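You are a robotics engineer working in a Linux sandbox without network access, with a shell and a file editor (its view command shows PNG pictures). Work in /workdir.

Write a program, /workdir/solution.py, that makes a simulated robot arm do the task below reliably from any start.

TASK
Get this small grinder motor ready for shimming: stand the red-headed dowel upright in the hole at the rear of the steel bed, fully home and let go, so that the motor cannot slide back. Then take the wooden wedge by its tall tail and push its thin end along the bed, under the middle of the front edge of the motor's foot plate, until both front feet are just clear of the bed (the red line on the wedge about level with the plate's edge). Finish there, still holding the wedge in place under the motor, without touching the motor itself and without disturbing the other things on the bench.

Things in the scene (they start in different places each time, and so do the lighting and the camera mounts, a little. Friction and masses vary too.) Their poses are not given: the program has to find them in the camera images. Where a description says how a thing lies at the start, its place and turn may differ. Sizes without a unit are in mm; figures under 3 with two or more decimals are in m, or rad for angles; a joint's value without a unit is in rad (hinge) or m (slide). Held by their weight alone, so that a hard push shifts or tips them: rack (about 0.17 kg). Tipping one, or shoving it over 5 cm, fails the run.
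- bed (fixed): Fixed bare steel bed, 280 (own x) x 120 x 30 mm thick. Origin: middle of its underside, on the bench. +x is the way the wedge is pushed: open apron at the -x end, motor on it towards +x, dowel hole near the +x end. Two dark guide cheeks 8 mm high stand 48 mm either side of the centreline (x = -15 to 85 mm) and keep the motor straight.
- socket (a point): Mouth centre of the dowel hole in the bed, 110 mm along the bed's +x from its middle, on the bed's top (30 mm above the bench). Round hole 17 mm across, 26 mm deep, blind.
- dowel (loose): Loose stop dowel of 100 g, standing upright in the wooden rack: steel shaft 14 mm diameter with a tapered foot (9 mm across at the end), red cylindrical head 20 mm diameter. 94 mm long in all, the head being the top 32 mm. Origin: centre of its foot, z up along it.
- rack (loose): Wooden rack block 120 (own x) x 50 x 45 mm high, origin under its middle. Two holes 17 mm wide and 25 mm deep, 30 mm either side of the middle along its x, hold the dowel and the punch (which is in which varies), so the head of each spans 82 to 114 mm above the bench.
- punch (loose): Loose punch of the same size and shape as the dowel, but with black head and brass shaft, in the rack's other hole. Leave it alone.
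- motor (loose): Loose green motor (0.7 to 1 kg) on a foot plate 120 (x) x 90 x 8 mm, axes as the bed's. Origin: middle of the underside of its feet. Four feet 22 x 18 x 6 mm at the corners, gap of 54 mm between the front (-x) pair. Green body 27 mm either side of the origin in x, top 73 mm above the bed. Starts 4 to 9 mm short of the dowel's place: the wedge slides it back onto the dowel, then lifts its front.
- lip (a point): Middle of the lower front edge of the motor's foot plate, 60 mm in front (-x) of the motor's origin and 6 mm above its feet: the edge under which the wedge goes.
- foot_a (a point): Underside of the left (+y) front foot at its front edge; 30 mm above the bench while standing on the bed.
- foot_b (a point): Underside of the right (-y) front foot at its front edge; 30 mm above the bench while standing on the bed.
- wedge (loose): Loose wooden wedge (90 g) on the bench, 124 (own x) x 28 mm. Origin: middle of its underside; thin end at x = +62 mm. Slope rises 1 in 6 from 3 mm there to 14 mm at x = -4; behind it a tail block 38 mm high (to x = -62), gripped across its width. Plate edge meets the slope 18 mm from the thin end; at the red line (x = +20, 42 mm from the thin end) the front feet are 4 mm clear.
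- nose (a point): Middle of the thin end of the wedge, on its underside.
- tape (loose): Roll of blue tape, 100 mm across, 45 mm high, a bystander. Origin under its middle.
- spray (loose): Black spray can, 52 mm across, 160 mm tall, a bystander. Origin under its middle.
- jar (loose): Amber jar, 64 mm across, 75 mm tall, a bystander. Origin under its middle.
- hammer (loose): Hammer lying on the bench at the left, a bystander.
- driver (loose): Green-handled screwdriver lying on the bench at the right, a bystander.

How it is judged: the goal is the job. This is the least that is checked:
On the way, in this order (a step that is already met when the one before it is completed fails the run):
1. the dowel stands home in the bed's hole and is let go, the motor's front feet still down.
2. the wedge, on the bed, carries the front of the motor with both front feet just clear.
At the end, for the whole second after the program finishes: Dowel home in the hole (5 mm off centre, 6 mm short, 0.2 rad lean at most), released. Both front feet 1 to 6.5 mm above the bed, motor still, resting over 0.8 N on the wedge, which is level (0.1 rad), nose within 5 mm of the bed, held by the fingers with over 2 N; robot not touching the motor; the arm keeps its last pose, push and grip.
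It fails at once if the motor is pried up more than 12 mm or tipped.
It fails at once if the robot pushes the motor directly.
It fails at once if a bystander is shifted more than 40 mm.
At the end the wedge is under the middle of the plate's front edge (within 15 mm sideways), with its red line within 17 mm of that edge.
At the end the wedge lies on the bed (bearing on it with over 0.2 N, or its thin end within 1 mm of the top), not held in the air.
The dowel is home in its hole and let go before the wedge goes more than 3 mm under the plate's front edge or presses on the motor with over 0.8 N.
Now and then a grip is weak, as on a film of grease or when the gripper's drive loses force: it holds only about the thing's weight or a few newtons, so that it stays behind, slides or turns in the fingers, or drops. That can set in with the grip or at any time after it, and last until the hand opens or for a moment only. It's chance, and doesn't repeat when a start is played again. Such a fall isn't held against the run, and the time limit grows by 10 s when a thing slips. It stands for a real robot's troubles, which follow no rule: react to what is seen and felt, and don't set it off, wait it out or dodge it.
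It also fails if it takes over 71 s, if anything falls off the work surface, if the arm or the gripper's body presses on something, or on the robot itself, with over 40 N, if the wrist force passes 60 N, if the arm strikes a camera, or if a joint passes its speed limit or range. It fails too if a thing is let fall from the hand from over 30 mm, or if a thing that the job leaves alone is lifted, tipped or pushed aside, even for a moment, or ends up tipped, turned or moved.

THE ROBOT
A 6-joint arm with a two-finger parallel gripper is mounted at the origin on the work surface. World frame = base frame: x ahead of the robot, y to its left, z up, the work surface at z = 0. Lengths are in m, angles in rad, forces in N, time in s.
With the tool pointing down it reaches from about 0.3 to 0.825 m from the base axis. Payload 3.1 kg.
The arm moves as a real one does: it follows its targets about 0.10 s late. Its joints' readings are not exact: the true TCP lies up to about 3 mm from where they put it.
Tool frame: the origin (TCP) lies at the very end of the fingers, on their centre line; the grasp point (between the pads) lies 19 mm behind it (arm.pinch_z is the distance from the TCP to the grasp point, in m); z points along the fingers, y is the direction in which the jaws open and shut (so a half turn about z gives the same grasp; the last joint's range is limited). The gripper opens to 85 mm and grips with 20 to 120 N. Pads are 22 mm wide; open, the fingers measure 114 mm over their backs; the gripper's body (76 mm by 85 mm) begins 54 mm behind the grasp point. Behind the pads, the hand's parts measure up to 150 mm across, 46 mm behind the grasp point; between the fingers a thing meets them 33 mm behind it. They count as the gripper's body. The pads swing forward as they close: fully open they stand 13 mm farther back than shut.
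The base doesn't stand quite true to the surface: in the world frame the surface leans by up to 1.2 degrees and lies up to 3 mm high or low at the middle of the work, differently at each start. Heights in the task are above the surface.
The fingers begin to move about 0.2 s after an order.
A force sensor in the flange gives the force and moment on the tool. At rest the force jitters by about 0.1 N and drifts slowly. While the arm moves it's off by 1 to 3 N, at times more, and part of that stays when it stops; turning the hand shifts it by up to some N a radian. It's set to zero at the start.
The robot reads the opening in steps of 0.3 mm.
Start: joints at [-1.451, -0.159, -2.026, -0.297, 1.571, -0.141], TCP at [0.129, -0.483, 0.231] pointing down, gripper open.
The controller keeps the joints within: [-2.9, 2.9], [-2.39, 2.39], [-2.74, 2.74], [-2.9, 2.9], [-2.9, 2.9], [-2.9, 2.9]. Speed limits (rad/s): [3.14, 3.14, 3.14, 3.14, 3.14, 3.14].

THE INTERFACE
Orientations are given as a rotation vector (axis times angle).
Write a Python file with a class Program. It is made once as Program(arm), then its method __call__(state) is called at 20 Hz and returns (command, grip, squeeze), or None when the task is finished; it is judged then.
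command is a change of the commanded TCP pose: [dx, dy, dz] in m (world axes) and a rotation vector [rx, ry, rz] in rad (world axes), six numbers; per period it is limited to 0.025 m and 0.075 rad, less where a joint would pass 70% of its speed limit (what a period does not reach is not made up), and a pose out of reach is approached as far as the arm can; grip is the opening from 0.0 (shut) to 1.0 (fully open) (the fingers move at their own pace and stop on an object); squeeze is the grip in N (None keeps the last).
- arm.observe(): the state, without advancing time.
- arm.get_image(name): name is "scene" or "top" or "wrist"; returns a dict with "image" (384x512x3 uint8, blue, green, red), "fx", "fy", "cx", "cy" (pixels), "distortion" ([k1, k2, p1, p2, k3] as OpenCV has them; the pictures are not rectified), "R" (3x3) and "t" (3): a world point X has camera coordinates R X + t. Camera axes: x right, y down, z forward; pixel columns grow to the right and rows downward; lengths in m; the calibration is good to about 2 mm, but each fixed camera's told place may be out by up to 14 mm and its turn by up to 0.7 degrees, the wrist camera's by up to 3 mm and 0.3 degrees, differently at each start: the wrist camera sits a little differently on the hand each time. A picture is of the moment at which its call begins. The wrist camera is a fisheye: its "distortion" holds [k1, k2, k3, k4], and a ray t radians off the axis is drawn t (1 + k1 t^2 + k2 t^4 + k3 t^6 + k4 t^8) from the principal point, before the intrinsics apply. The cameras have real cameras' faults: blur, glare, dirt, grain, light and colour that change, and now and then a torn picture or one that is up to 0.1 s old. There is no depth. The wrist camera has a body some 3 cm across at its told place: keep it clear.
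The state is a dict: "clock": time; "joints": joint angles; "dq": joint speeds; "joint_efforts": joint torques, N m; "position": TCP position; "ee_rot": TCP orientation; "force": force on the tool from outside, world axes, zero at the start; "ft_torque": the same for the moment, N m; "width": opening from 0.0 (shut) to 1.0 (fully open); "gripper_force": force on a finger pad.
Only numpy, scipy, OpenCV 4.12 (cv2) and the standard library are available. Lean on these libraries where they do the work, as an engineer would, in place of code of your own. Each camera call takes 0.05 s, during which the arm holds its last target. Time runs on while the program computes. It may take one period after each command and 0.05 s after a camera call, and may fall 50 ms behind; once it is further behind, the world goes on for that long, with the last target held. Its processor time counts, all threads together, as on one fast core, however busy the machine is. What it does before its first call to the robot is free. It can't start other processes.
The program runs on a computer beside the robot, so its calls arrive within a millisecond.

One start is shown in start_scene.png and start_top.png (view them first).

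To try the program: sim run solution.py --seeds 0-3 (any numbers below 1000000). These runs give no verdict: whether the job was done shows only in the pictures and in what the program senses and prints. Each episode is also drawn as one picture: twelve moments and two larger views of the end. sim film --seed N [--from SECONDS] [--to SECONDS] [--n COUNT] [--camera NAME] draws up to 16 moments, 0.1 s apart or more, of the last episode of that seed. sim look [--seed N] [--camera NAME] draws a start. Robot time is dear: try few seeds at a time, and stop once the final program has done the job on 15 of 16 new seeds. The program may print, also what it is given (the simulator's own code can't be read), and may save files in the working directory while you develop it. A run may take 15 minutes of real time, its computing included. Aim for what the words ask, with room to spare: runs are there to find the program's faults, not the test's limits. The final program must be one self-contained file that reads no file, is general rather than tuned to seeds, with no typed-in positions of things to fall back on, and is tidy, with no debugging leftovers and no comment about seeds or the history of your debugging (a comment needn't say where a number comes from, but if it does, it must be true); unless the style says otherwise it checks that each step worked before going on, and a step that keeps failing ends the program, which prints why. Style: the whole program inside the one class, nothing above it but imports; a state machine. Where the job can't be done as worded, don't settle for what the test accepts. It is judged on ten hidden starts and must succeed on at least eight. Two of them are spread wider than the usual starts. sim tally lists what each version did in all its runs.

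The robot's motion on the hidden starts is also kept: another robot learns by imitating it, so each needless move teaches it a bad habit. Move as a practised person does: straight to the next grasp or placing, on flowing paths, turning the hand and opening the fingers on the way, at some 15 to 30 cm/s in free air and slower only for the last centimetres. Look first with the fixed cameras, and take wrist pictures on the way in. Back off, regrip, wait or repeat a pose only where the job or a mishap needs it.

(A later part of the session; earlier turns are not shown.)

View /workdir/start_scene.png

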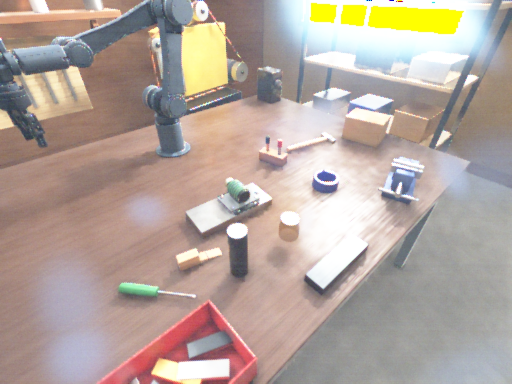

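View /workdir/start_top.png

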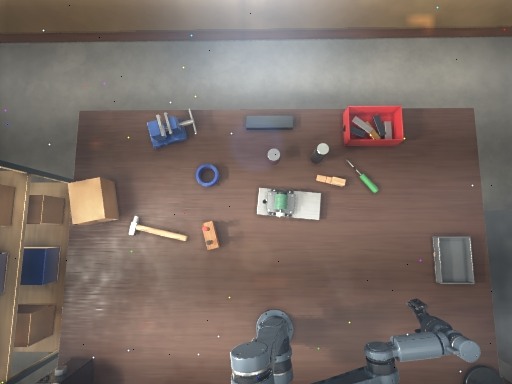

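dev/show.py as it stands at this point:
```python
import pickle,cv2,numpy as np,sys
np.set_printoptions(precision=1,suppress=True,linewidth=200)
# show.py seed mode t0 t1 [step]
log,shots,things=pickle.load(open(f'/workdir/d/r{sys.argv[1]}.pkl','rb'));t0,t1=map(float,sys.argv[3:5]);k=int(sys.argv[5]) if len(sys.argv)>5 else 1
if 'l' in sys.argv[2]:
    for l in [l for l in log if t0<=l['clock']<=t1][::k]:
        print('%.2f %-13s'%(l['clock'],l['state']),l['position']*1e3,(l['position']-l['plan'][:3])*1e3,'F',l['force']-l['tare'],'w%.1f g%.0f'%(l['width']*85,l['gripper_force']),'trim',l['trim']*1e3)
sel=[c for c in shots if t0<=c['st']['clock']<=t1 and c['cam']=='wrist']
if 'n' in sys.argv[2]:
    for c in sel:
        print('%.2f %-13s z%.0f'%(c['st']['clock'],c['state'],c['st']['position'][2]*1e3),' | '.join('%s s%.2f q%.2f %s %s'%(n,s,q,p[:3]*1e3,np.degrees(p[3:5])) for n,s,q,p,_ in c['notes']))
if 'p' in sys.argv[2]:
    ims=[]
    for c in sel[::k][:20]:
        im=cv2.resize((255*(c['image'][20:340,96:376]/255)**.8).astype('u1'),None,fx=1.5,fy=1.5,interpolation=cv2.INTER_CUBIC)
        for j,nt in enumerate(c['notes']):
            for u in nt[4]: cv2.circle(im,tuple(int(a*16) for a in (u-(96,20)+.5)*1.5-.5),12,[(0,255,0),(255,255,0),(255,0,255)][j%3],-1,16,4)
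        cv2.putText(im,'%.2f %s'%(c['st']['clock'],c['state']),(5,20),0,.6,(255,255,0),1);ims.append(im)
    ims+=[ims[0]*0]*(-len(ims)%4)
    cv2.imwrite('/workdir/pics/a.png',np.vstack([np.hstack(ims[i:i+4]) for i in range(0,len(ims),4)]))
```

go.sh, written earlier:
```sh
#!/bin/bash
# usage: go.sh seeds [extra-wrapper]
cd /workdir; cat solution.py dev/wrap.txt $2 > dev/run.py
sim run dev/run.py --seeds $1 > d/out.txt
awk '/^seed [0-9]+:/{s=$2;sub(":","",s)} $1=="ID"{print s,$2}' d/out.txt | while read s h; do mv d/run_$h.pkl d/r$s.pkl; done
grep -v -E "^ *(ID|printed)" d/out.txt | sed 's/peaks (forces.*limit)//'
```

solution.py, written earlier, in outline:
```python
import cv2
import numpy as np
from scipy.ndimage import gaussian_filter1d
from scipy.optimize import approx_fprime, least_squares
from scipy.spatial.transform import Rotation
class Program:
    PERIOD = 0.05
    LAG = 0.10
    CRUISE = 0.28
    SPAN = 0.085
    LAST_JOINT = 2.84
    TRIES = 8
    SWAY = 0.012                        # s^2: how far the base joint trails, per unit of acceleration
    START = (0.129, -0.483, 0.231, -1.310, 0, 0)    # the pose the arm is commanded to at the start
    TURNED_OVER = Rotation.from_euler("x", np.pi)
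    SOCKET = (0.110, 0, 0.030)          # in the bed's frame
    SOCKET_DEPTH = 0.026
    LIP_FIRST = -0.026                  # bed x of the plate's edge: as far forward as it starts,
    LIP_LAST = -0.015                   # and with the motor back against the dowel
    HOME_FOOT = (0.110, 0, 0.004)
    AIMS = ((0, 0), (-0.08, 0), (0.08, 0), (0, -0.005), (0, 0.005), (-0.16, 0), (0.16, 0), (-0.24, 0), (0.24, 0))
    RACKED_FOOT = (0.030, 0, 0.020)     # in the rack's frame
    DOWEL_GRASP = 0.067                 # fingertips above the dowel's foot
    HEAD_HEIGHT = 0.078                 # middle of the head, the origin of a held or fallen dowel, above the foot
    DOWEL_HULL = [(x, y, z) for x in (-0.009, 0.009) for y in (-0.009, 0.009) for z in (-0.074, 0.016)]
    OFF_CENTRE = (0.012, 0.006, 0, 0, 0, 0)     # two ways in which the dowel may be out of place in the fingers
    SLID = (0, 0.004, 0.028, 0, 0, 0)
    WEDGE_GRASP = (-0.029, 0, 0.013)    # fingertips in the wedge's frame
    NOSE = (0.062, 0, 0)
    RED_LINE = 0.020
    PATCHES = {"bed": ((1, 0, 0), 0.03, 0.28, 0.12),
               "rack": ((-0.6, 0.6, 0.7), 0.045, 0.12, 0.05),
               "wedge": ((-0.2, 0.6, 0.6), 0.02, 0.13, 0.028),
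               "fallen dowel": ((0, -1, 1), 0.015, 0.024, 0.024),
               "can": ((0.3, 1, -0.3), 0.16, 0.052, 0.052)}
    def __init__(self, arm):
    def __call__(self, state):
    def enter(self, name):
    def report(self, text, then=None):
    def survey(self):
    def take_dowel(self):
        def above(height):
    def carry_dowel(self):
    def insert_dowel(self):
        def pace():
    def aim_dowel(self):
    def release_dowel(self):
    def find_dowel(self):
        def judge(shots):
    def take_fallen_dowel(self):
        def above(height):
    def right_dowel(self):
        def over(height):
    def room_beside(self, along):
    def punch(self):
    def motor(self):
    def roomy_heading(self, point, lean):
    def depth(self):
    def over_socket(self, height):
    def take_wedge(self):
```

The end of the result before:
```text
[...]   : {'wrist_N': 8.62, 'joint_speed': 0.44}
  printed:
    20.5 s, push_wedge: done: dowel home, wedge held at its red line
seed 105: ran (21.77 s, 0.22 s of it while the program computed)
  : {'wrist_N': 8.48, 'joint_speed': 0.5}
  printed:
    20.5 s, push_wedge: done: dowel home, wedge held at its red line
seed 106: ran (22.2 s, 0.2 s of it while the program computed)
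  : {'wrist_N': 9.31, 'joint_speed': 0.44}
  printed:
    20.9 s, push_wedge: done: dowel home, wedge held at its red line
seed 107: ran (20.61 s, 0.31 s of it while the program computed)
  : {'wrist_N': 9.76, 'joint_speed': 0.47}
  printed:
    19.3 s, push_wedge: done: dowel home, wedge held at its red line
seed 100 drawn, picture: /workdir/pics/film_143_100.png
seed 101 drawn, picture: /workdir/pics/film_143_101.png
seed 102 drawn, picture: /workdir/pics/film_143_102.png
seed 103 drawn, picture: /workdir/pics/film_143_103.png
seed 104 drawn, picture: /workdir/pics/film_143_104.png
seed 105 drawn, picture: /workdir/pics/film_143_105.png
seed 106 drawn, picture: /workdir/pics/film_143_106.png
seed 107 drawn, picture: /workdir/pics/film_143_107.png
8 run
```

```bash
cd /workdir && md5sum solution.py; sim run solution.py --seeds 108-115 | sed 's/peaks (forces.*limit)//'
```

View /workdir/pics/film_143_100.png

```text
fb9c41d3e3c54829506293a7467fcaf4  solution.py
seed 108: ran (20.39 s, 0.19 s of it while the program computed)
  : {'wrist_N': 8.27, 'joint_speed': 0.48}
  printed:
    19.1 s, push_wedge: done: dowel home, wedge held at its red line
seed 109: ran (21.55 s, 0.2 s of it while the program computed)
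  : {'wrist_N': 8.29, 'joint_speed': 0.47}
  printed:
    20.2 s, push_wedge: done: dowel home, wedge held at its red line
seed 110: ran (20.75 s, 0.25 s of it while the program computed)
  : {'wrist_N': 9.31, 'joint_speed': 0.43}
  printed:
    19.4 s, push_wedge: done: dowel home, wedge held at its red line
seed 111: ran (20.94 s, 0.24 s of it while the program computed)
  : {'wrist_N': 10.7, 'joint_speed': 0.45}
  printed:
    16.3 s, carry_wedge: the wedge has moved in the fingers
    19.6 s, push_wedge: done: dowel home, wedge held at its red line
seed 112: ran (22.32 s, 0.17 s of it while the program computed)
  : {'wrist_N': 10.95, 'joint_speed': 0.48}
  printed:
    17.6 s, carry_wedge: the wedge has moved in the fingers
    21.0 s, push_wedge: done: dowel home, wedge held at its red line
seed 113: ran (20.62 s, 0.23 s of it while the program computed)
  : {'wrist_N': 7.95, 'joint_speed': 0.47}
  printed:
    19.3 s, push_wedge: done: dowel home, wedge held at its red line
seed 114: ran (21.93 s, 0.28 s of it while the program computed)
  : {'wrist_N': 2.89, 'joint_speed': 0.38}
  printed:
    7.0 s, take_dowel: missed the dowel
    7.8 s, find_dowel: the dowel lies on its side
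    12.2 s, take_fallen_dowel: the wrist camera doesn't find the dowel
    14.7 s, find_dowel: the dowel lies on its side
    20.6 s, take_fallen_dowel: the dowel lies where the fingers can't get at it
seed 115: ran (32.0 s, 0.2 s of it while the program computed)
  : {'wrist_N': 5.66, 'joint_speed': 0.44}
  printed:
    15.6 s, carry_wedge: the wedge slipped out
    30.7 s, push_wedge: the wedge doesn't settle at its mark
seed 108 drawn, picture: /workdir/pics/film_151_108.png
seed 109 drawn, picture: /workdir/pics/film_151_109.png
seed 110 drawn, picture: /workdir/pics/film_151_110.png
seed 111 drawn, picture: /workdir/pics/film_151_111.png
seed 112 drawn, picture: /workdir/pics/film_151_112.png
seed 113 drawn, picture: /workdir/pics/film_151_113.png
seed 114 drawn, picture: /workdir/pics/film_151_114.png
seed 115 drawn, picture: /workdir/pics/film_151_115.png
8 run
```

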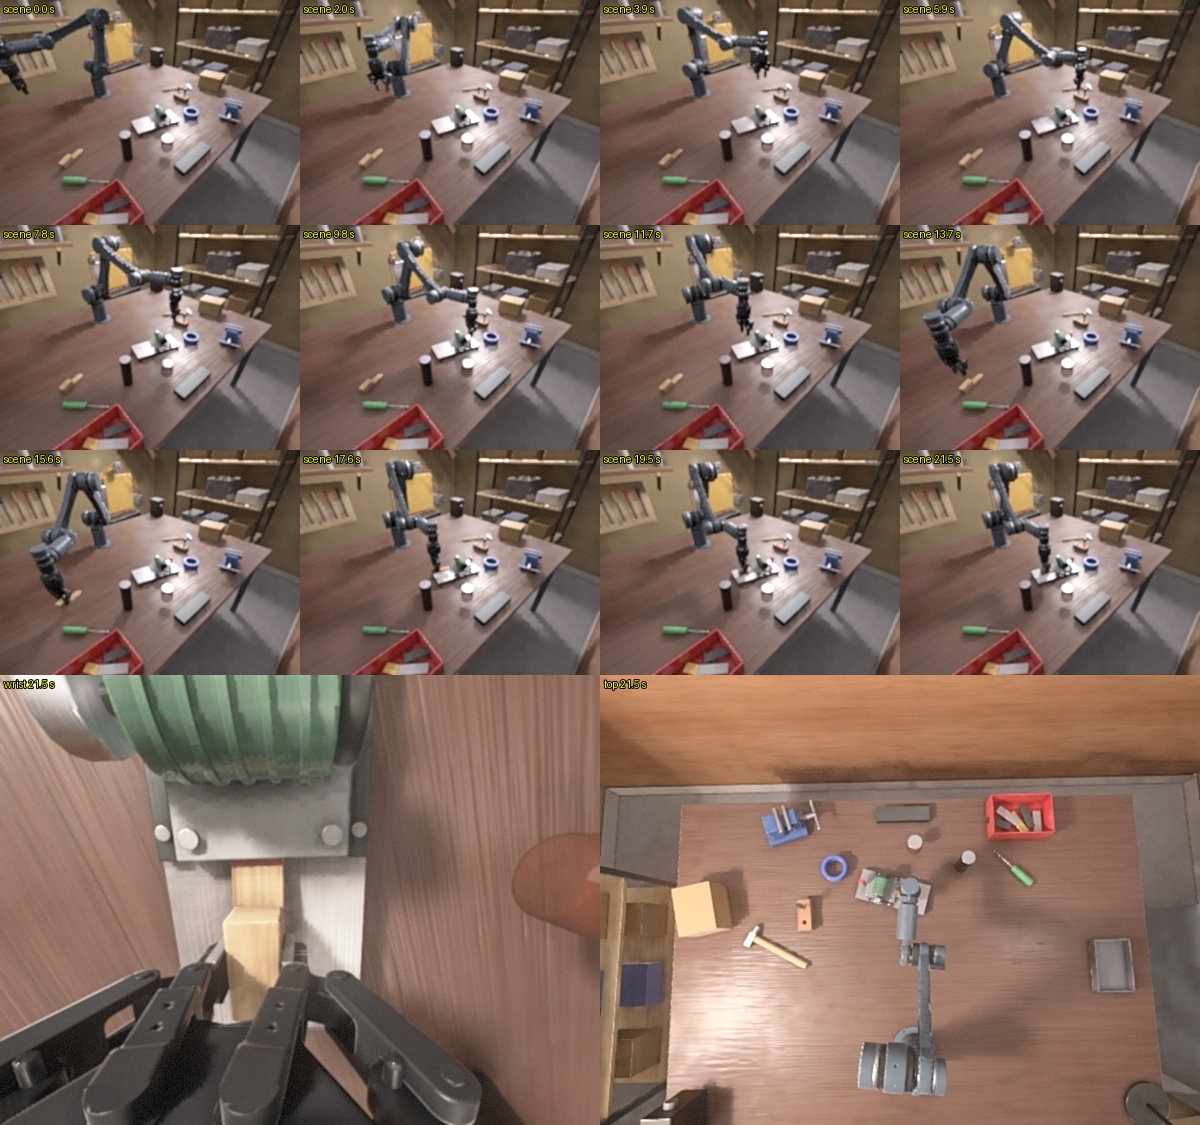

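View /workdir/pics/film_151_114.png

View /workdir/pics/film_151_115.png

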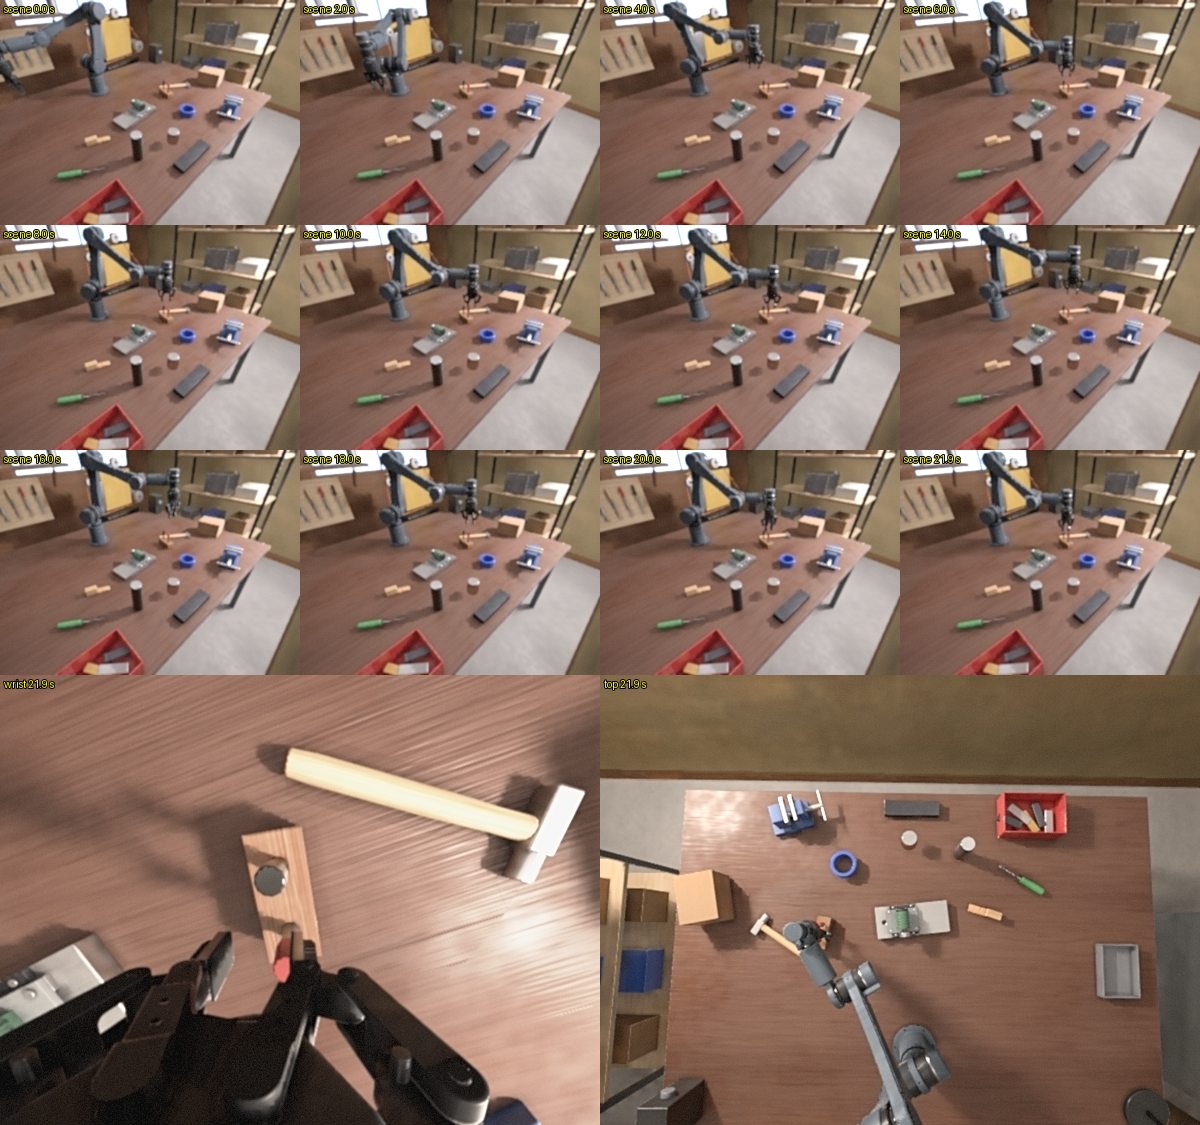

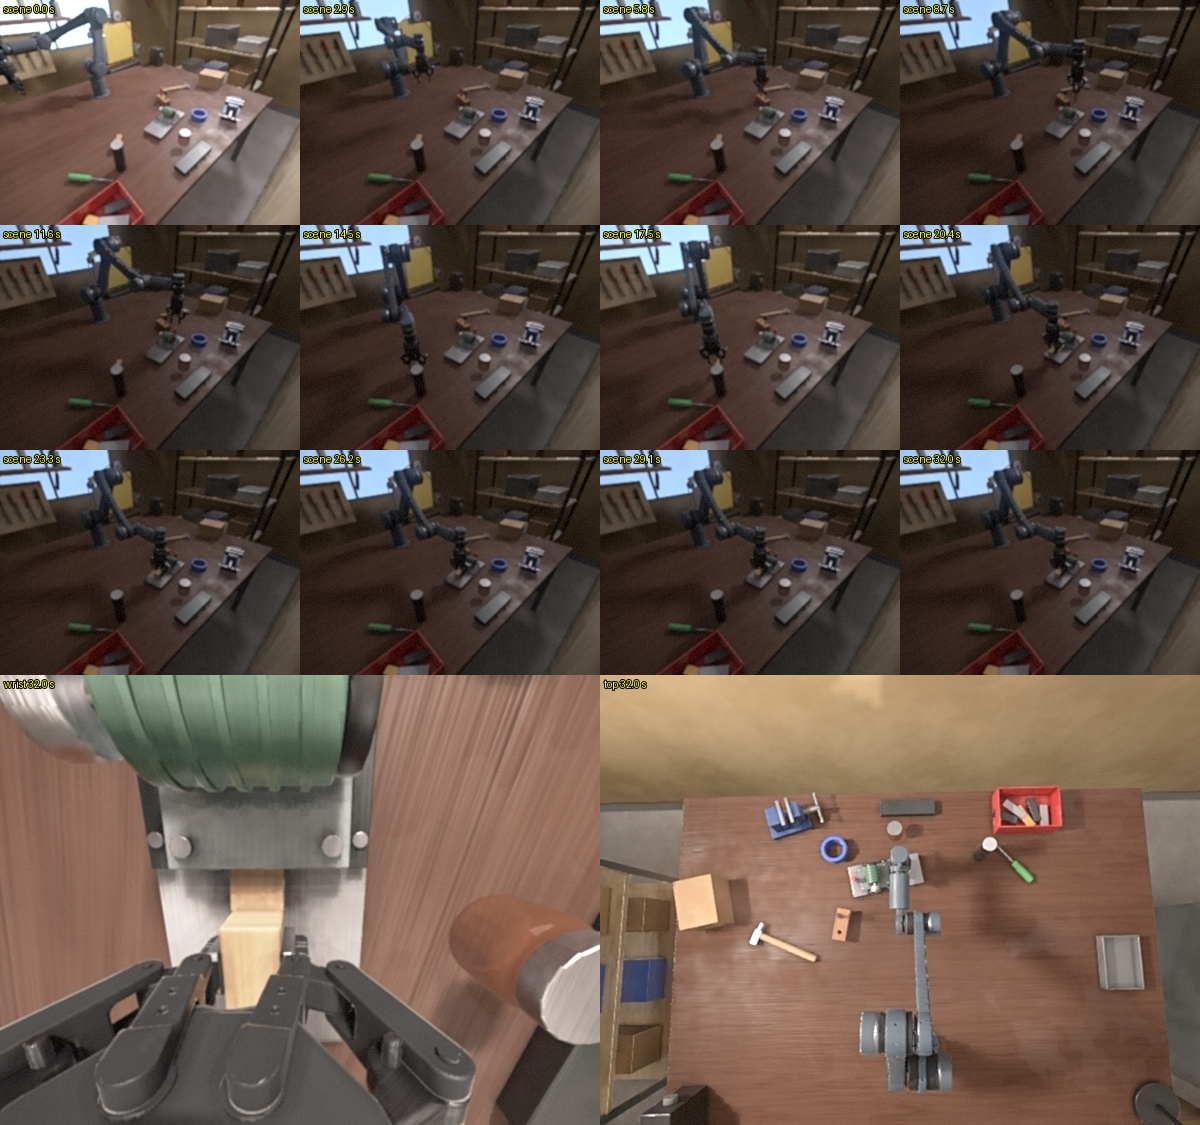

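```bash
cd /workdir && dev/go.sh 111,112,114,115; python3 dev/show.py 114 np 0 9
```

View /workdir/pics/a.png

```text
seed 111: ran (19.87 s, 0.17 s of it while the program computed)
  : {'wrist_N': 10.19, 'joint_speed': 0.45}
    18.6 s, push_wedge: done: dowel home, wedge held at its red line
    take_dowel@0.0 carry_dowel@5.6 insert_dowel@8.2 (True 9.6) release_dowel@9.8 [bed 0.99] take_wedge@10.6 carry_wedge@14.1 (True 9.9) push_wedge@16.5 None@18.6
    18/- 20/- 20/- 20/47 20/43 20/29 -/24 -/23 [ 0.8 -3.5  2.2]
seed 112: ran (24.79 s, 0.39 s of it while the program computed)
  : {'wrist_N': 14.15, 'joint_speed': 0.48}
    6.7 s, carry_dowel: the dowel slipped out
    7.5 s, find_dowel: the dowel stands in the rack
    23.5 s, push_wedge: done: dowel home, wedge held at its red line
    take_dowel@0.0 carry_dowel@6.2 find_dowel@6.7 [bed 0.00] [rack 1.00] take_dowel@7.5 carry_dowel@9.6 insert_dowel@11.7 (True 6.8) release_dowel@13.3 [bed 1.00] take_wedge@14.1 carry_wedge@18.3 (True 7.5) push_wedge@21.5 None@23.5
    20/- 20/- 20/- 20/44 20/40 20/27 -/24 -/23 [-0.8 -3.4  3. ]
seed 114: ran (22.55 s, 0.5 s of it while the program computed)
  : {'wrist_N': 15.87, 'joint_speed': 0.41}
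    6.8 s, take_dowel: missed the dowel
    locate fallen dowel 1 0.5 [0.479 0.36  0.    5.476 0.    0.   ]
    7.6 s, find_dowel: the dowel lies on its side
    12.0 s, take_fallen_dowel: missed the dowel
    locate fallen dowel 1 0.48 [0.42  0.429 0.    0.259 0.    0.   ]
    12.8 s, find_dowel: the dowel lies on its side
    17.1 s, take_fallen_dowel: the wrist camera doesn't find the dowel
    locate fallen dowel 1 0.49 [0.427 0.337 0.    2.504 0.    0.   ]
    17.9 s, find_dowel: the dowel lies on its side
    21.2 s, take_fallen_dowel: the dowel lies where the fingers can't get at it
    take_dowel@0.0 find_dowel@6.8 [bed 0.00] [rack 0.15] take_fallen_dowel@7.6 (True 117.1) find_dowel@12.0 [bed 0.18] [rack 0.00] take_fallen_dowel@12.8 find_dowel@17.1 [bed 0.00] [rack 0.26] take_fallen_dowel@17.9 None@21.2
     [-4.4 -3.4  0.1]
seed 115: ran (21.19 s, 0.14 s of it while the program computed)
  : {'wrist_N': 11.46, 'joint_speed': 0.44}
    19.9 s, push_wedge: done: dowel home, wedge held at its red line
    take_dowel@0.0 carry_dowel@5.5 insert_dowel@8.8 (True 4.6) release_dowel@10.6 [bed 1.00] take_wedge@11.4 carry_wedge@15.0 (True 7.5) push_wedge@17.7 None@19.9
    20/- 20/- 20/- 20/50 21/44 20/35 20/25 -/24 [-0.3 -0.6  6.5]
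seed 111 drawn, picture: /workdir/pics/film_155_111.png
seed 112 drawn, picture: /workdir/pics/film_155_112.png
seed 114 drawn, picture: /workdir/pics/film_155_114.png
seed 115 drawn, picture: /workdir/pics/film_155_115.png
4 run
4.10 take_dowel    z191 rack top s0.30 q0.16 [368.8 375.6  -0.5] [140.   0.]
4.35 take_dowel    z187 rack top s0.30 q0.29 [396.3 392.1  -0.7] [138.2   0. ]
4.60 take_dowel    z177 rack top s0.35 q0.24 [397.6 394.9   0.9] [141.1   0. ]
4.80 take_dowel    z167 rack top s0.30 q0.21 [397.2 395.    0.1] [141.6   0. ]
5.00 take_dowel    z155 rack top s0.34 q0.36 [398.8 395.1  -0.7] [141.5   0. ]
5.20 take_dowel    z139 rack top s0.27 q0.20 [399.1 394.7  -1.6] [139.3   0. ]
7.60 find_dowel    z116 head s0.00 q0.00 [470.8 120.6   4. ] [0. 0.] | head s0.37 q0.15 [364.4 426.7  19. ] [0. 0.]
8.55 take_fallen_dowel z143 fallen dowel s0.37 q0.24 [460.2 369.6  -0.6] [314.7   0. ]
8.80 take_fallen_dowel z140 fallen dowel s0.37 q0.39 [450.7 374.3   0.8] [318.7   0. ]
```

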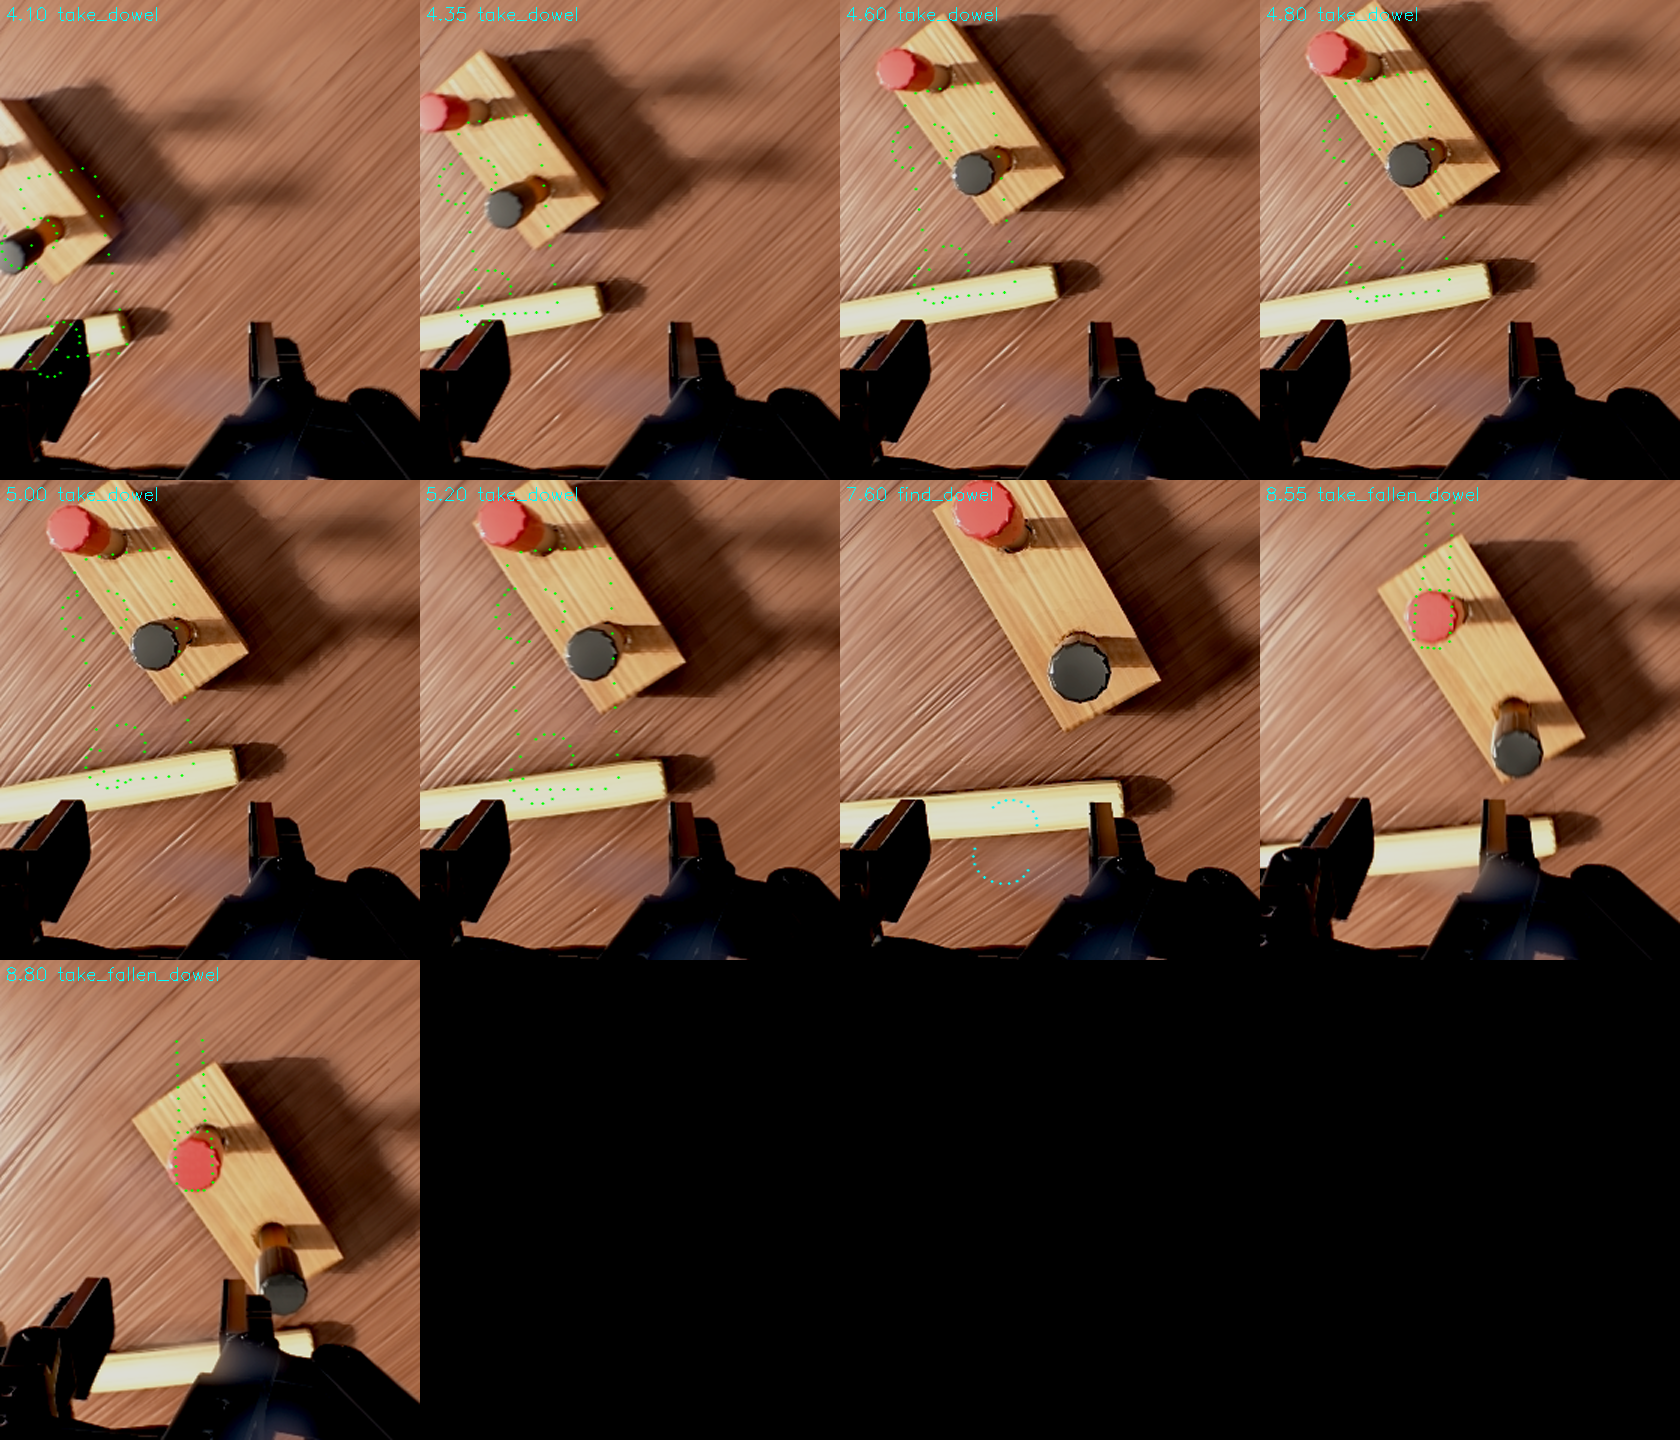

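```bash
cd /workdir && cat dev/loc.py | head -40; cat > dev/q.py <<'E'
import pickle,numpy as np,glob,cv2,sys
sys.path.insert(0,'/workdir')
from solution import Program
for sd in [111,112,114,115]+list(range(32,52))+list(range(10,23)):
    log,shots,things=pickle.load(open(f'd/r{sd}.pkl','rb'))
    o=[]
    for name in ('rack top','bed top','wedge'):
        o.append(' '.join('%d/%d'%(n[1]*100,n[2]*100) for c in shots for n in c['notes'] if n[0]==name)[:42].ljust(42))
    print(sd,' | '.join(o))
log,shots,things=pickle.load(open('d/r114.pkl','rb'))
class A:
    i=0
    def get_image(s,n): s.i+=1;return shots[s.i-1]
p=Program(A());fs=p.fixed_shots()
for n in ('bed','rack'): sc,p.things[n]=p.locate(fs,n,off_bed=n!='bed');print(n,sc,p.things[n].round(3))
ims=[]
for f in fs:
    u=p.project(f,p.place(p.models['rack']['top'],p.things['rack']));c=u.mean(0).astype(int)
    im=cv2.resize(f['image'][c[1]-50:c[1]+50,c[0]-60:c[0]+60].astype('u1'),None,fx=6,fy=6,interpolation=cv2.INTER_CUBIC)
    for a in u: cv2.circle(im,tuple(((a-c+(60,50)+.5)*6).astype(int)),2,(0,255,0),-1)
    ims.append(im)
    r=p.candidates(f,'rack');print(r[::2][:8,[0,1,3]].round(3))
    for y in (0,np.pi):print('true',p.search(f,p.models['rack'],np.array([.435,.365,0,y,0,0]),(.04,.04,0,.5,0,0),.006))
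cv2.imwrite('pics/a.png',np.hstack(ims))
E
python3 dev/q.py
```

View /workdir/pics/a.png

```text
import pickle,cv2,numpy as np,time,sys,glob
sys.path.insert(0,'/workdir');import solution
G=pickle.load(open('d/top2.pkl','rb'))
for k in range(60):
    p=solution.Program(None);o=pickle.load(open(f'd/s{k}.pkl','rb'))
    sh=[dict(o[n][0],image=cv2.GaussianBlur(np.median([c['image'] for c in o[n]],0).astype('f4'),None,.6)) for n in('top','scene')];t=time.time();out=''
    for n in ("bed", "rack", "wedge", "can"):
        s,q=p.locate(sh,n,off_bed=n!='bed');p.things[n]=q;g=G[k][n][1]
        if np.hypot(*(q-g[0:1]*0)[:2]-g[:2])>.012 or (n!='can' and abs(p.nearest(q[3]-g[3],0))>.2) or s<.42: out+=' %s %.2f %s'%(n,s,q[[0,1,3]].round(3))
    if out: print(k,out,'%.2f'%(time.time()-t))
111 38/67 39/68 44/78                          | 21/20 20/13 24/16 34/35 39/41              | 44/84 34/100 33/100                       
112 40/79 36/71 41/88 40/90 36/93              | 23/20 28/33 40/45                          | 42/56 38/100 36/100                       
114 29/16 30/28 35/23 29/20 34/36 27/20        |                                            |                                           
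115 39/77 40/78 51/91                          | 49/65 42/55 41/50 44/55 45/53              | 37/77 38/100 36/100                       
32 35/83 41/91 41/93                          | 47/61 35/41 34/38 42/50 41/48 34/36 36/41  | 28/86 38/100 36/100                       
33 38/69 37/67 45/83                          | 33/35 40/46 42/46                          | 37/97 40/97 38/100                        
34 46/43 43/79 48/83 46/91                    | 33/39 35/38 42/50                          | 40/100 34/100 34/100                      
35 41/74 39/74 45/78                          | 21/20 24/20 35/38 42/51                    | 35/70 30/81 33/81                         
36 39/35 38/79 37/43 39/86                    | 23/19 20/14 33/33 41/45 36/38 36/36 38/40  | 41/74 35/100 31/100                       
37 36/43 27/30 35/35 31/39 42/68 35/59 35/66  | 50/60 43/48 42/50 44/51                    | 35/81 32/100 32/100                       
38 41/84 40/78 47/86                          | 21/23 22/20 37/38 37/38                    | 29/50 45/84 38/100                        
39 42/52 37/79 42/68                          | 41/53 36/31 42/51                          | 41/100 37/100 34/100                      
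40 37/54 34/63 30/73                          | 33/38 30/38 40/45 41/43                    | 36/93 33/100 35/100                       
41 34/54 38/79 37/87 33/85 31/57 32/69        | 19/20 20/19 28/26 35/36 40/38 40/40 39/38  | 34/90 35/100 36/100                       
42 32/72 38/71 38/83                          | 25/18 33/30 38/45 42/49 34/38 35/36 37/41  | 34/77 29/89 27/100                        
43 39/56 37/84 49/96                          | 34/44 33/34 40/43                          | 33/90 37/68 36/100                        
44 40/42 37/81 43/68 46/88 46/88              | 20/18 18/18 36/38 39/41                    | 32/56 39/87 34/100                        
45 37/79 34/84 38/86                          | 35/49 31/33 40/51 31/29                    | 31/90 27/97 37/100                        
46 42/76 35/90 42/73                          | 28/26 29/35 37/40                          | 39/70 33/100 31/100                       
47 37/75 34/86 42/80                          | 35/43 38/45 40/42 40/40 40/41 37/36 40/41  | 38/95 35/100 33/100                       
48 27/75 36/77 38/87                          | 42/51 35/41 41/48 45/53                    | 44/38 32/100 35/100                       
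49 34/65 33/76 43/75                          | 33/40 43/55 45/58 46/56 45/56              | 37/69 28/97 28/100                        
50 46/48 39/79 44/68 46/76                    | 20/20 28/31 40/43                          | 37/68 31/88 35/100                        
51 33/78 35/79 36/85                          | 26/5 25/4 29/10 33/30 38/43                | 33/26 33/46 31/75                         
10 44/75 43/70 49/75                          | 42/50 37/43 43/48                          | 40/77 35/97 29/100                        
11 41/53 34/83 43/90 46/96                    | 45/45 35/44 43/53                          | 39/64 32/88 35/100                        
12 35/69 34/66 36/60                          | 29/33 33/41 42/43                          | 29/43 42/84 32/97                         
13 34/75 30/77 38/67                          | 32/41 37/45 43/50                          | 42/88 32/100 29/100                       
14 35/74 38/83 46/96                          | 44/55 32/37 42/45 45/55 44/53              | 39/100 29/100 28/100                      
15 35/71 37/78 40/75                          | 43/53 35/35 42/50                          | 47/86 41/88 37/100                        
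16 37/63 34/74 31/72                          | 33/45 32/27 40/45                          | 42/86 34/100 34/100                       
17 37/58 36/76 44/91 43/81                    | 43/54 37/47 41/48 44/53 42/43              | 37/90 28/100 39/100                       
18 36/79 37/80 37/86                          | 30/36 28/22 38/40                          | 33/86 36/100 35/100                       
19 35/83 33/79 34/85                          | 36/38 30/33 37/40 39/45 41/43              | 36/86 36/86 35/100                        
20 37/61 32/76 32/83                          | 30/38 30/35 39/41                          | 40/100 36/100 36/100                      
21 37/70 36/86 38/81 44/81 44/93              | 29/31 39/41 41/45                          | 39/88 36/100 34/100 34/100 34/100         
22 39/88 35/84 36/91 37/85 39/96              | 21/18 17/15 31/31 40/41                    | 38/84 35/100 35/100 35/100 35/100         
bed 0.48973520157513795 [0.472 0.002 0.    1.712 0.    0.   ]
rack 0.42691604650209825 [0.371 0.372 0.    2.369 0.    0.   ]
[[ 0.46   0.11   0.   ]
 [ 0.405  0.545  1.047]
 [ 0.485 -0.11   0.   ]
 [ 0.415  0.345  2.967]
 [ 0.38   0.505  1.047]
 [ 0.405  0.495  1.047]
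 [ 0.335  0.435  1.047]
 [ 0.515 -0.285  1.222]]
true (np.float64(0.48039540620077226), array([ 0.42185714,  0.34385714,  0.        , -0.16666667,  0.        ,
        0.        ]))
true (np.float64(0.40173410438355944), array([0.41414286, 0.34014286, 0.        , 3.00825932, 0.        ,
       0.        ]))
[[ 0.415  0.51   1.047]
 [ 0.52  -0.265  1.047]
 [ 0.375  0.4    2.269]
 [ 0.39   0.48   0.873]
 [ 0.445  0.555  1.047]
 [ 0.495 -0.09   0.   ]
 [ 0.41  -0.645  0.   ]
 [ 0.54  -0.655  0.   ]]
true (np.float64(0.4124587095351446), array([ 0.39871429,  0.403     ,  0.        , -0.43333333,  0.        ,
        0.        ]))
true (np.float64(0.3987314405611583), array([0.395     , 0.405     , 0.        , 2.67492599, 0.        ,
       0.        ]))
```

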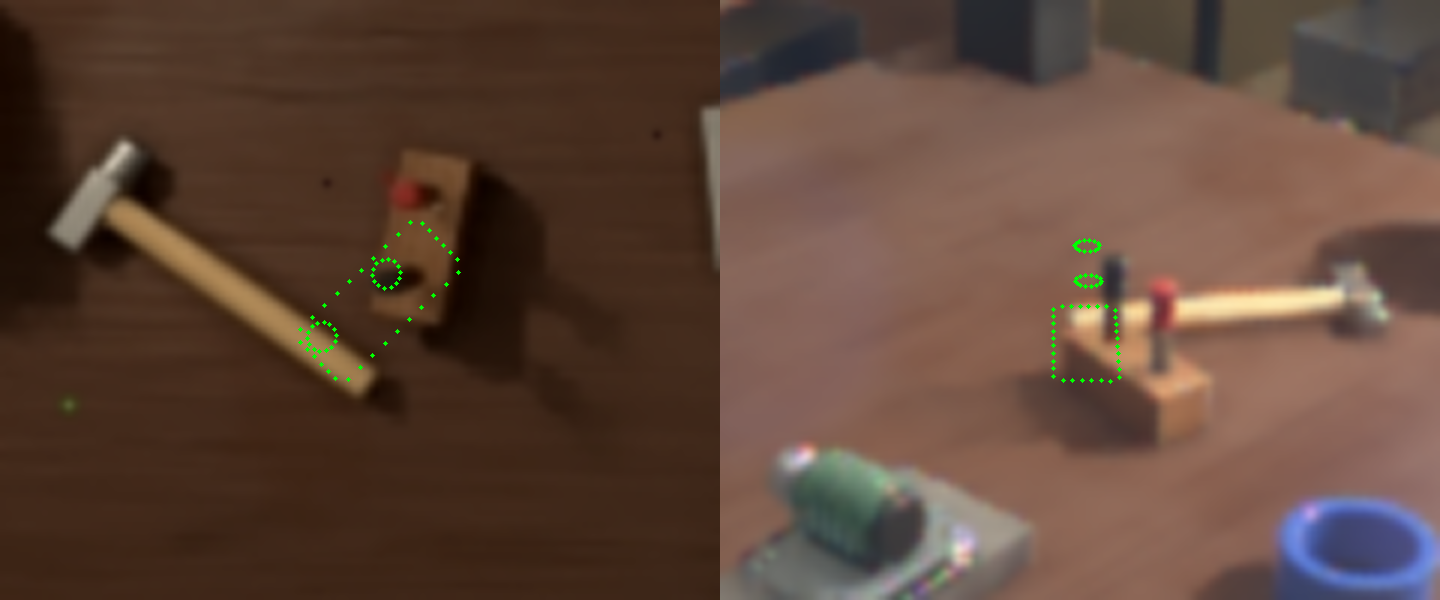

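```bash
cd /workdir && cat > dev/mg.py <<'E'
import pickle,cv2,numpy as np,sys
sys.path.insert(0,'/workdir');import solution
G=pickle.load(open('d/top2.pkl','rb'))
def load(k):
    if k<60:
        o=pickle.load(open(f'd/s{k}.pkl','rb'));fr=[o[n] for n in('top','scene')];g={n:G[k][n][1] for n in('rack','wedge')}
    else:
        log,shots,g=pickle.load(open(f'd/r{k}.pkl','rb'));fr=[shots[:3],shots[3:6]]
        if k==114: g['rack']=np.array([.422,.344,0,-.167,0,0])
    return [dict(f[0],image=cv2.GaussianBlur(np.median([c['image'] for c in f],0).astype('f4'),None,.6)) for f in fr],g
import builtins
res={}
for k in list(range(60))+[111,112,114,115]:
    sh,g=load(k)
    for name,var in (('rack',0),('rack',1),('wedge',0)):
        p=solution.Program(None);p.things['bed']=p.locate(sh,'bed')[1];m=p.models[name]
        if var: m['core'][-2]=True
        rows=[]
        for shot in sh:
            rough=p.candidates(shot,name);rough[:,2]=p.things['bed'][2];rough=rough[~p.on_bed(rough)]
            shift=[-.007,0,.007];nearby=np.stack(np.meshgrid(shift,shift,0,[-.12,0,.12],0,0),-1).reshape(-1,6)
            sc=p.score(shot,m,(rough[:,None]+nearby).reshape(-1,6),.006)
            for pose in rough[np.argsort(-sc.reshape(len(rough),-1).max(1))[:5]]:
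                own=p.search(shot,m,pose,(.012,.012,0,.2,0,0),.006)
                v=[own if o is shot else p.search(o,m,own[1],(.042,.042,0,0,0,0),.006) for o in sh]
                q=next((b for a,b in v if a>.3),own[1])
                ok=np.hypot(*(q-g[name])[:2])<.03 and abs(p.nearest(q[3]-g[name][3],0,np.pi))<.25
                rows.append((ok,v[0][0],v[1][0]))
        res.setdefault((name,var),{})[k]=np.array(rows,float)
for key,r in res.items():
    for w in (.5,.65,.8):
        mg={k:(lambda s:s[a[:,0]>0].max(initial=0)-s[a[:,0]==0].max(initial=0))(a[:,1]*w+a[:,2]*(1-w)) for k,a in r.items()}
        print(key,w,[(k,round(float(v),2)) for k,v in sorted(mg.items(),key=lambda x:x[1])[:7]])
E
python3 dev/mg.py
```

```bash
cd /workdir && cat > dev/td.py <<'E'
import pickle,numpy as np
np.set_printoptions(precision=1,suppress=True,linewidth=250)
for sd in [111,112,115]+list(range(32,52)):
    log,shots,things=pickle.load(open(f'd/r{sd}.pkl','rb'))
    L=[l for l in log if l['state']=='carry_wedge']
    if not L: continue
    P=[l for l in log if l['state']=='push_wedge'];t=P[0]['tare'];L=[l for l in L if (l['tare']==t).all()]+P[:1]
    z0=P[4]['position'][2]
    print(sd,np.array([l['force'][2]-t[2] for l in L]),'\n    z',np.array([(l['position'][2]-z0)*1e3 for l in L[-6:]]),'end',round((P[-1]['position'][2]-z0)*1e3,1),round((P[-1]['plan'][2]-P[0]['plan'][2])*1e3,1))
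E
python3 dev/td.py
```

```text
Traceback (most recent call last):
  File "/workdir/dev/mg.py", line 27, in <module>
    ok=np.hypot(*(q-g[name])[:2])<.03 and abs(p.nearest(q[3]-g[name][3],0,np.pi))<.25
                  ~^~~~~~~~
ValueError: operands could not be broadcast together with shapes (6,) (5,)
```

```text
111 [ 0.5  0.8  0.3 -0.6 -0.6 -0.5  0.1 -0.4 -0.1 -0.2 -0.4 -0.5  4.3  9.3] 
    z [ 5.8  3.6  1.8  0.4 -0.1 -0.3] end -0.4 -1.2
112 [-0.2 -0.2  0.  -0.3 -0.2 -0.3 -0.4  0.1 -0.   0.2  0.4  0.4  0.3  0.6  3.5  9.3] 
    z [4.2 2.8 1.7 0.7 0.2 0. ] end -0.1 -1.0
115 [-0.4  0.  -0.6 -0.8 -0.9 -0.3 -0.5 -0.6 -0.2 -0.2 -0.3  0.1 -0.2 -0.4 -0.2  3.1  6. ] 
    z [ 4.1  2.7  1.5  0.4  0.  -0. ] end -0.4 1.8
32 [ 0.4  0.5  0.3 -0.6 -0.5 -0.7 -0.1 -0.   0.3  0.3 -0.1  0.2  0.4  1.9  3.6] 
    z [5.5 3.8 2.5 1.3 0.4 0.3] end 0.6 -0.0
33 [ 0.6  0.2  0.1 -0.1 -0.1  0.6  0.4 -0.1  0.2  0.1 -0.1 -0.   0.1  0.3  2.7 10.2] 
    z [ 4.   2.6  1.4  0.5  0.  -0. ] end -0.4 -1.4
34 [-0.6 -0.1  0.6 -0.  -0.3  0.1 -1.   0.2 -0.  -0.4 -0.5 -0.3 -0.1  0.1  2.9  4.9] 
    z [ 5.   3.4  2.1  0.9  0.1 -0. ] end 0.4 0.0
35 [ 0.8  0.5  0.5  0.2 -0.6  0.3 -0.1 -0.  -0.1 -0.   0.3  0.3  2.4  6.1] 
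    z [ 6.3  4.3  2.6  1.2  0.1 -0.2] end 0.5 0.1
36 [ 0.1  0.3 -0.1 -0.1  0.2  0.5  0.4  0.1 -0.  -0.1 -0.4 -0.7  0.   4.1  8.1] 
    z [ 4.6  2.9  1.5  0.3 -0.1 -0.3] end -0.5 -1.3
37 [-0.5 -0.2  0.3 -0.1 -0.3  0.1  0.6 -0.5 -0.4  0.4 -0.1  0.2  2.3  2.4  5.7] 
    z [5.2 3.3 1.8 0.7 0.3 0.1] end -1.1 -1.9
38 [-0.7 -0.6  0.1 -0.4  0.2  0.1 -0.1 -0.3 -0.1 -0.7 -1.1  8. ] 
    z [10.4  7.1  4.4  2.1  0.3  0. ] end -1.1 -2.0
39 [ 0.7  0.7  0.7  0.3 -0.1 -0.5 -0.1 -0.1 -0.1  0.4  0.5  0.3  0.3 -0.2  0.5  0.6  2.1  3.6] 
    z [4.2 3.2 2.3 1.3 0.5 0.3] end 1.3 1.2
40 [ 0.8  1.1  0.7  0.3  0.5  0.1  0.2 -0.2 -0.1  0.2  0.4  0.6  2.1  5.3] 
    z [ 6.3  4.3  2.6  1.2  0.1 -0.1] end -1.0 -1.4
41 [ 0.3  0.6  0.8  0.2 -0.3  0.  -0.3  0.1  0.2  0.2 -0.1  1.3  4.6] 
    z [7.9 5.4 3.4 1.8 0.4 0.1] end -1.4 -2.7
42 [ 0.3 -0.4  0.3  0.3  0.1 -0.3 -0.3 -1.  -0.1 -0.4 -0.5  0.1  0.1 -0.1  3.1  5. ] 
    z [ 4.4  2.9  1.7  0.7  0.  -0.1] end 0.6 0.2
43 [ 0.2 -0.1 -0.  -0.2 -0.6  0.2 -0.4 -0.7 -0.9 -0.4 -0.7  0.2  2.   3.2] 
    z [9.7 7.4 5.5 4.1 3.1 3. ] end -1.1 -4.1
44 [-0.3 -0.   0.1  0.3  0.1 -0.1 -0.3 -0.2 -0.  -0.3 -0.2  3.6 10.9] 
    z [6.7 4.2 2.2 0.5 0.1 0. ] end -1.2 -2.4
45 [-0.2 -0.8  0.2  0.  -0.   0.5 -0.1 -0.2 -0.1 -0.2 -0.1  0.2 -0.2  0.1 -0.2  3.3  4.7] 
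    z [3.8 2.7 1.7 0.9 0.3 0.2] end 0.5 2.2
46 [ 0.1  0.5 -0.2  0.  -0.1 -0.6  0.7  0.3  0.6  0.3  0.3  0.4  4.3  5.9] 
    z [ 6.   3.9  2.2  0.8 -0.   0. ] end -0.5 -1.8
47 [-0.2 -0.5 -0.3  0.1 -0.   0.2  0.9  0.   0.2 -0.3 -0.7 -0.1  4.2  7.3] 
    z [ 6.7  4.3  2.4  0.8 -0.  -0.2] end -0.5 -1.1
48 [ 0.1  0.2  0.3 -0.1  0.   0.4  0.4 -0.2  0.3 -0.2 -0.1  0.2  0.  -0.6  1.3  4.8] 
    z [4.8 3.3 2.1 1.  0.5 0.2] end -0.5 1.8
49 [-0.6 -0.4 -0.3 -0.5 -0.2  0.1  0.  -0.2 -0.4 -0.6 -0.1 -0.6 -0.3  0.1  0.1  4.1  6.7] 
    z [ 3.5  2.4  1.4  0.5  0.  -0.2] end 1.3 0.9
50 [ 0.2  0.   0.5  0.1  0.1 -0.5  0.2  0.1  0.5  0.9  0.3  0.2  0.5  0.3  0.2  0.7  3.4  5.3] 
    z [3.9 2.8 1.8 0.8 0.2 0. ] end 1.0 0.5
51 [ 0.5  1.2  1.2  0.1 -0.  -0.1  0.5  0.6  0.7  0.3  0.2  0.6  0.6  2.1  9.8] 
    z [4.7 3.  1.7 0.6 0.  0. ] end -0.5 -1.5
```

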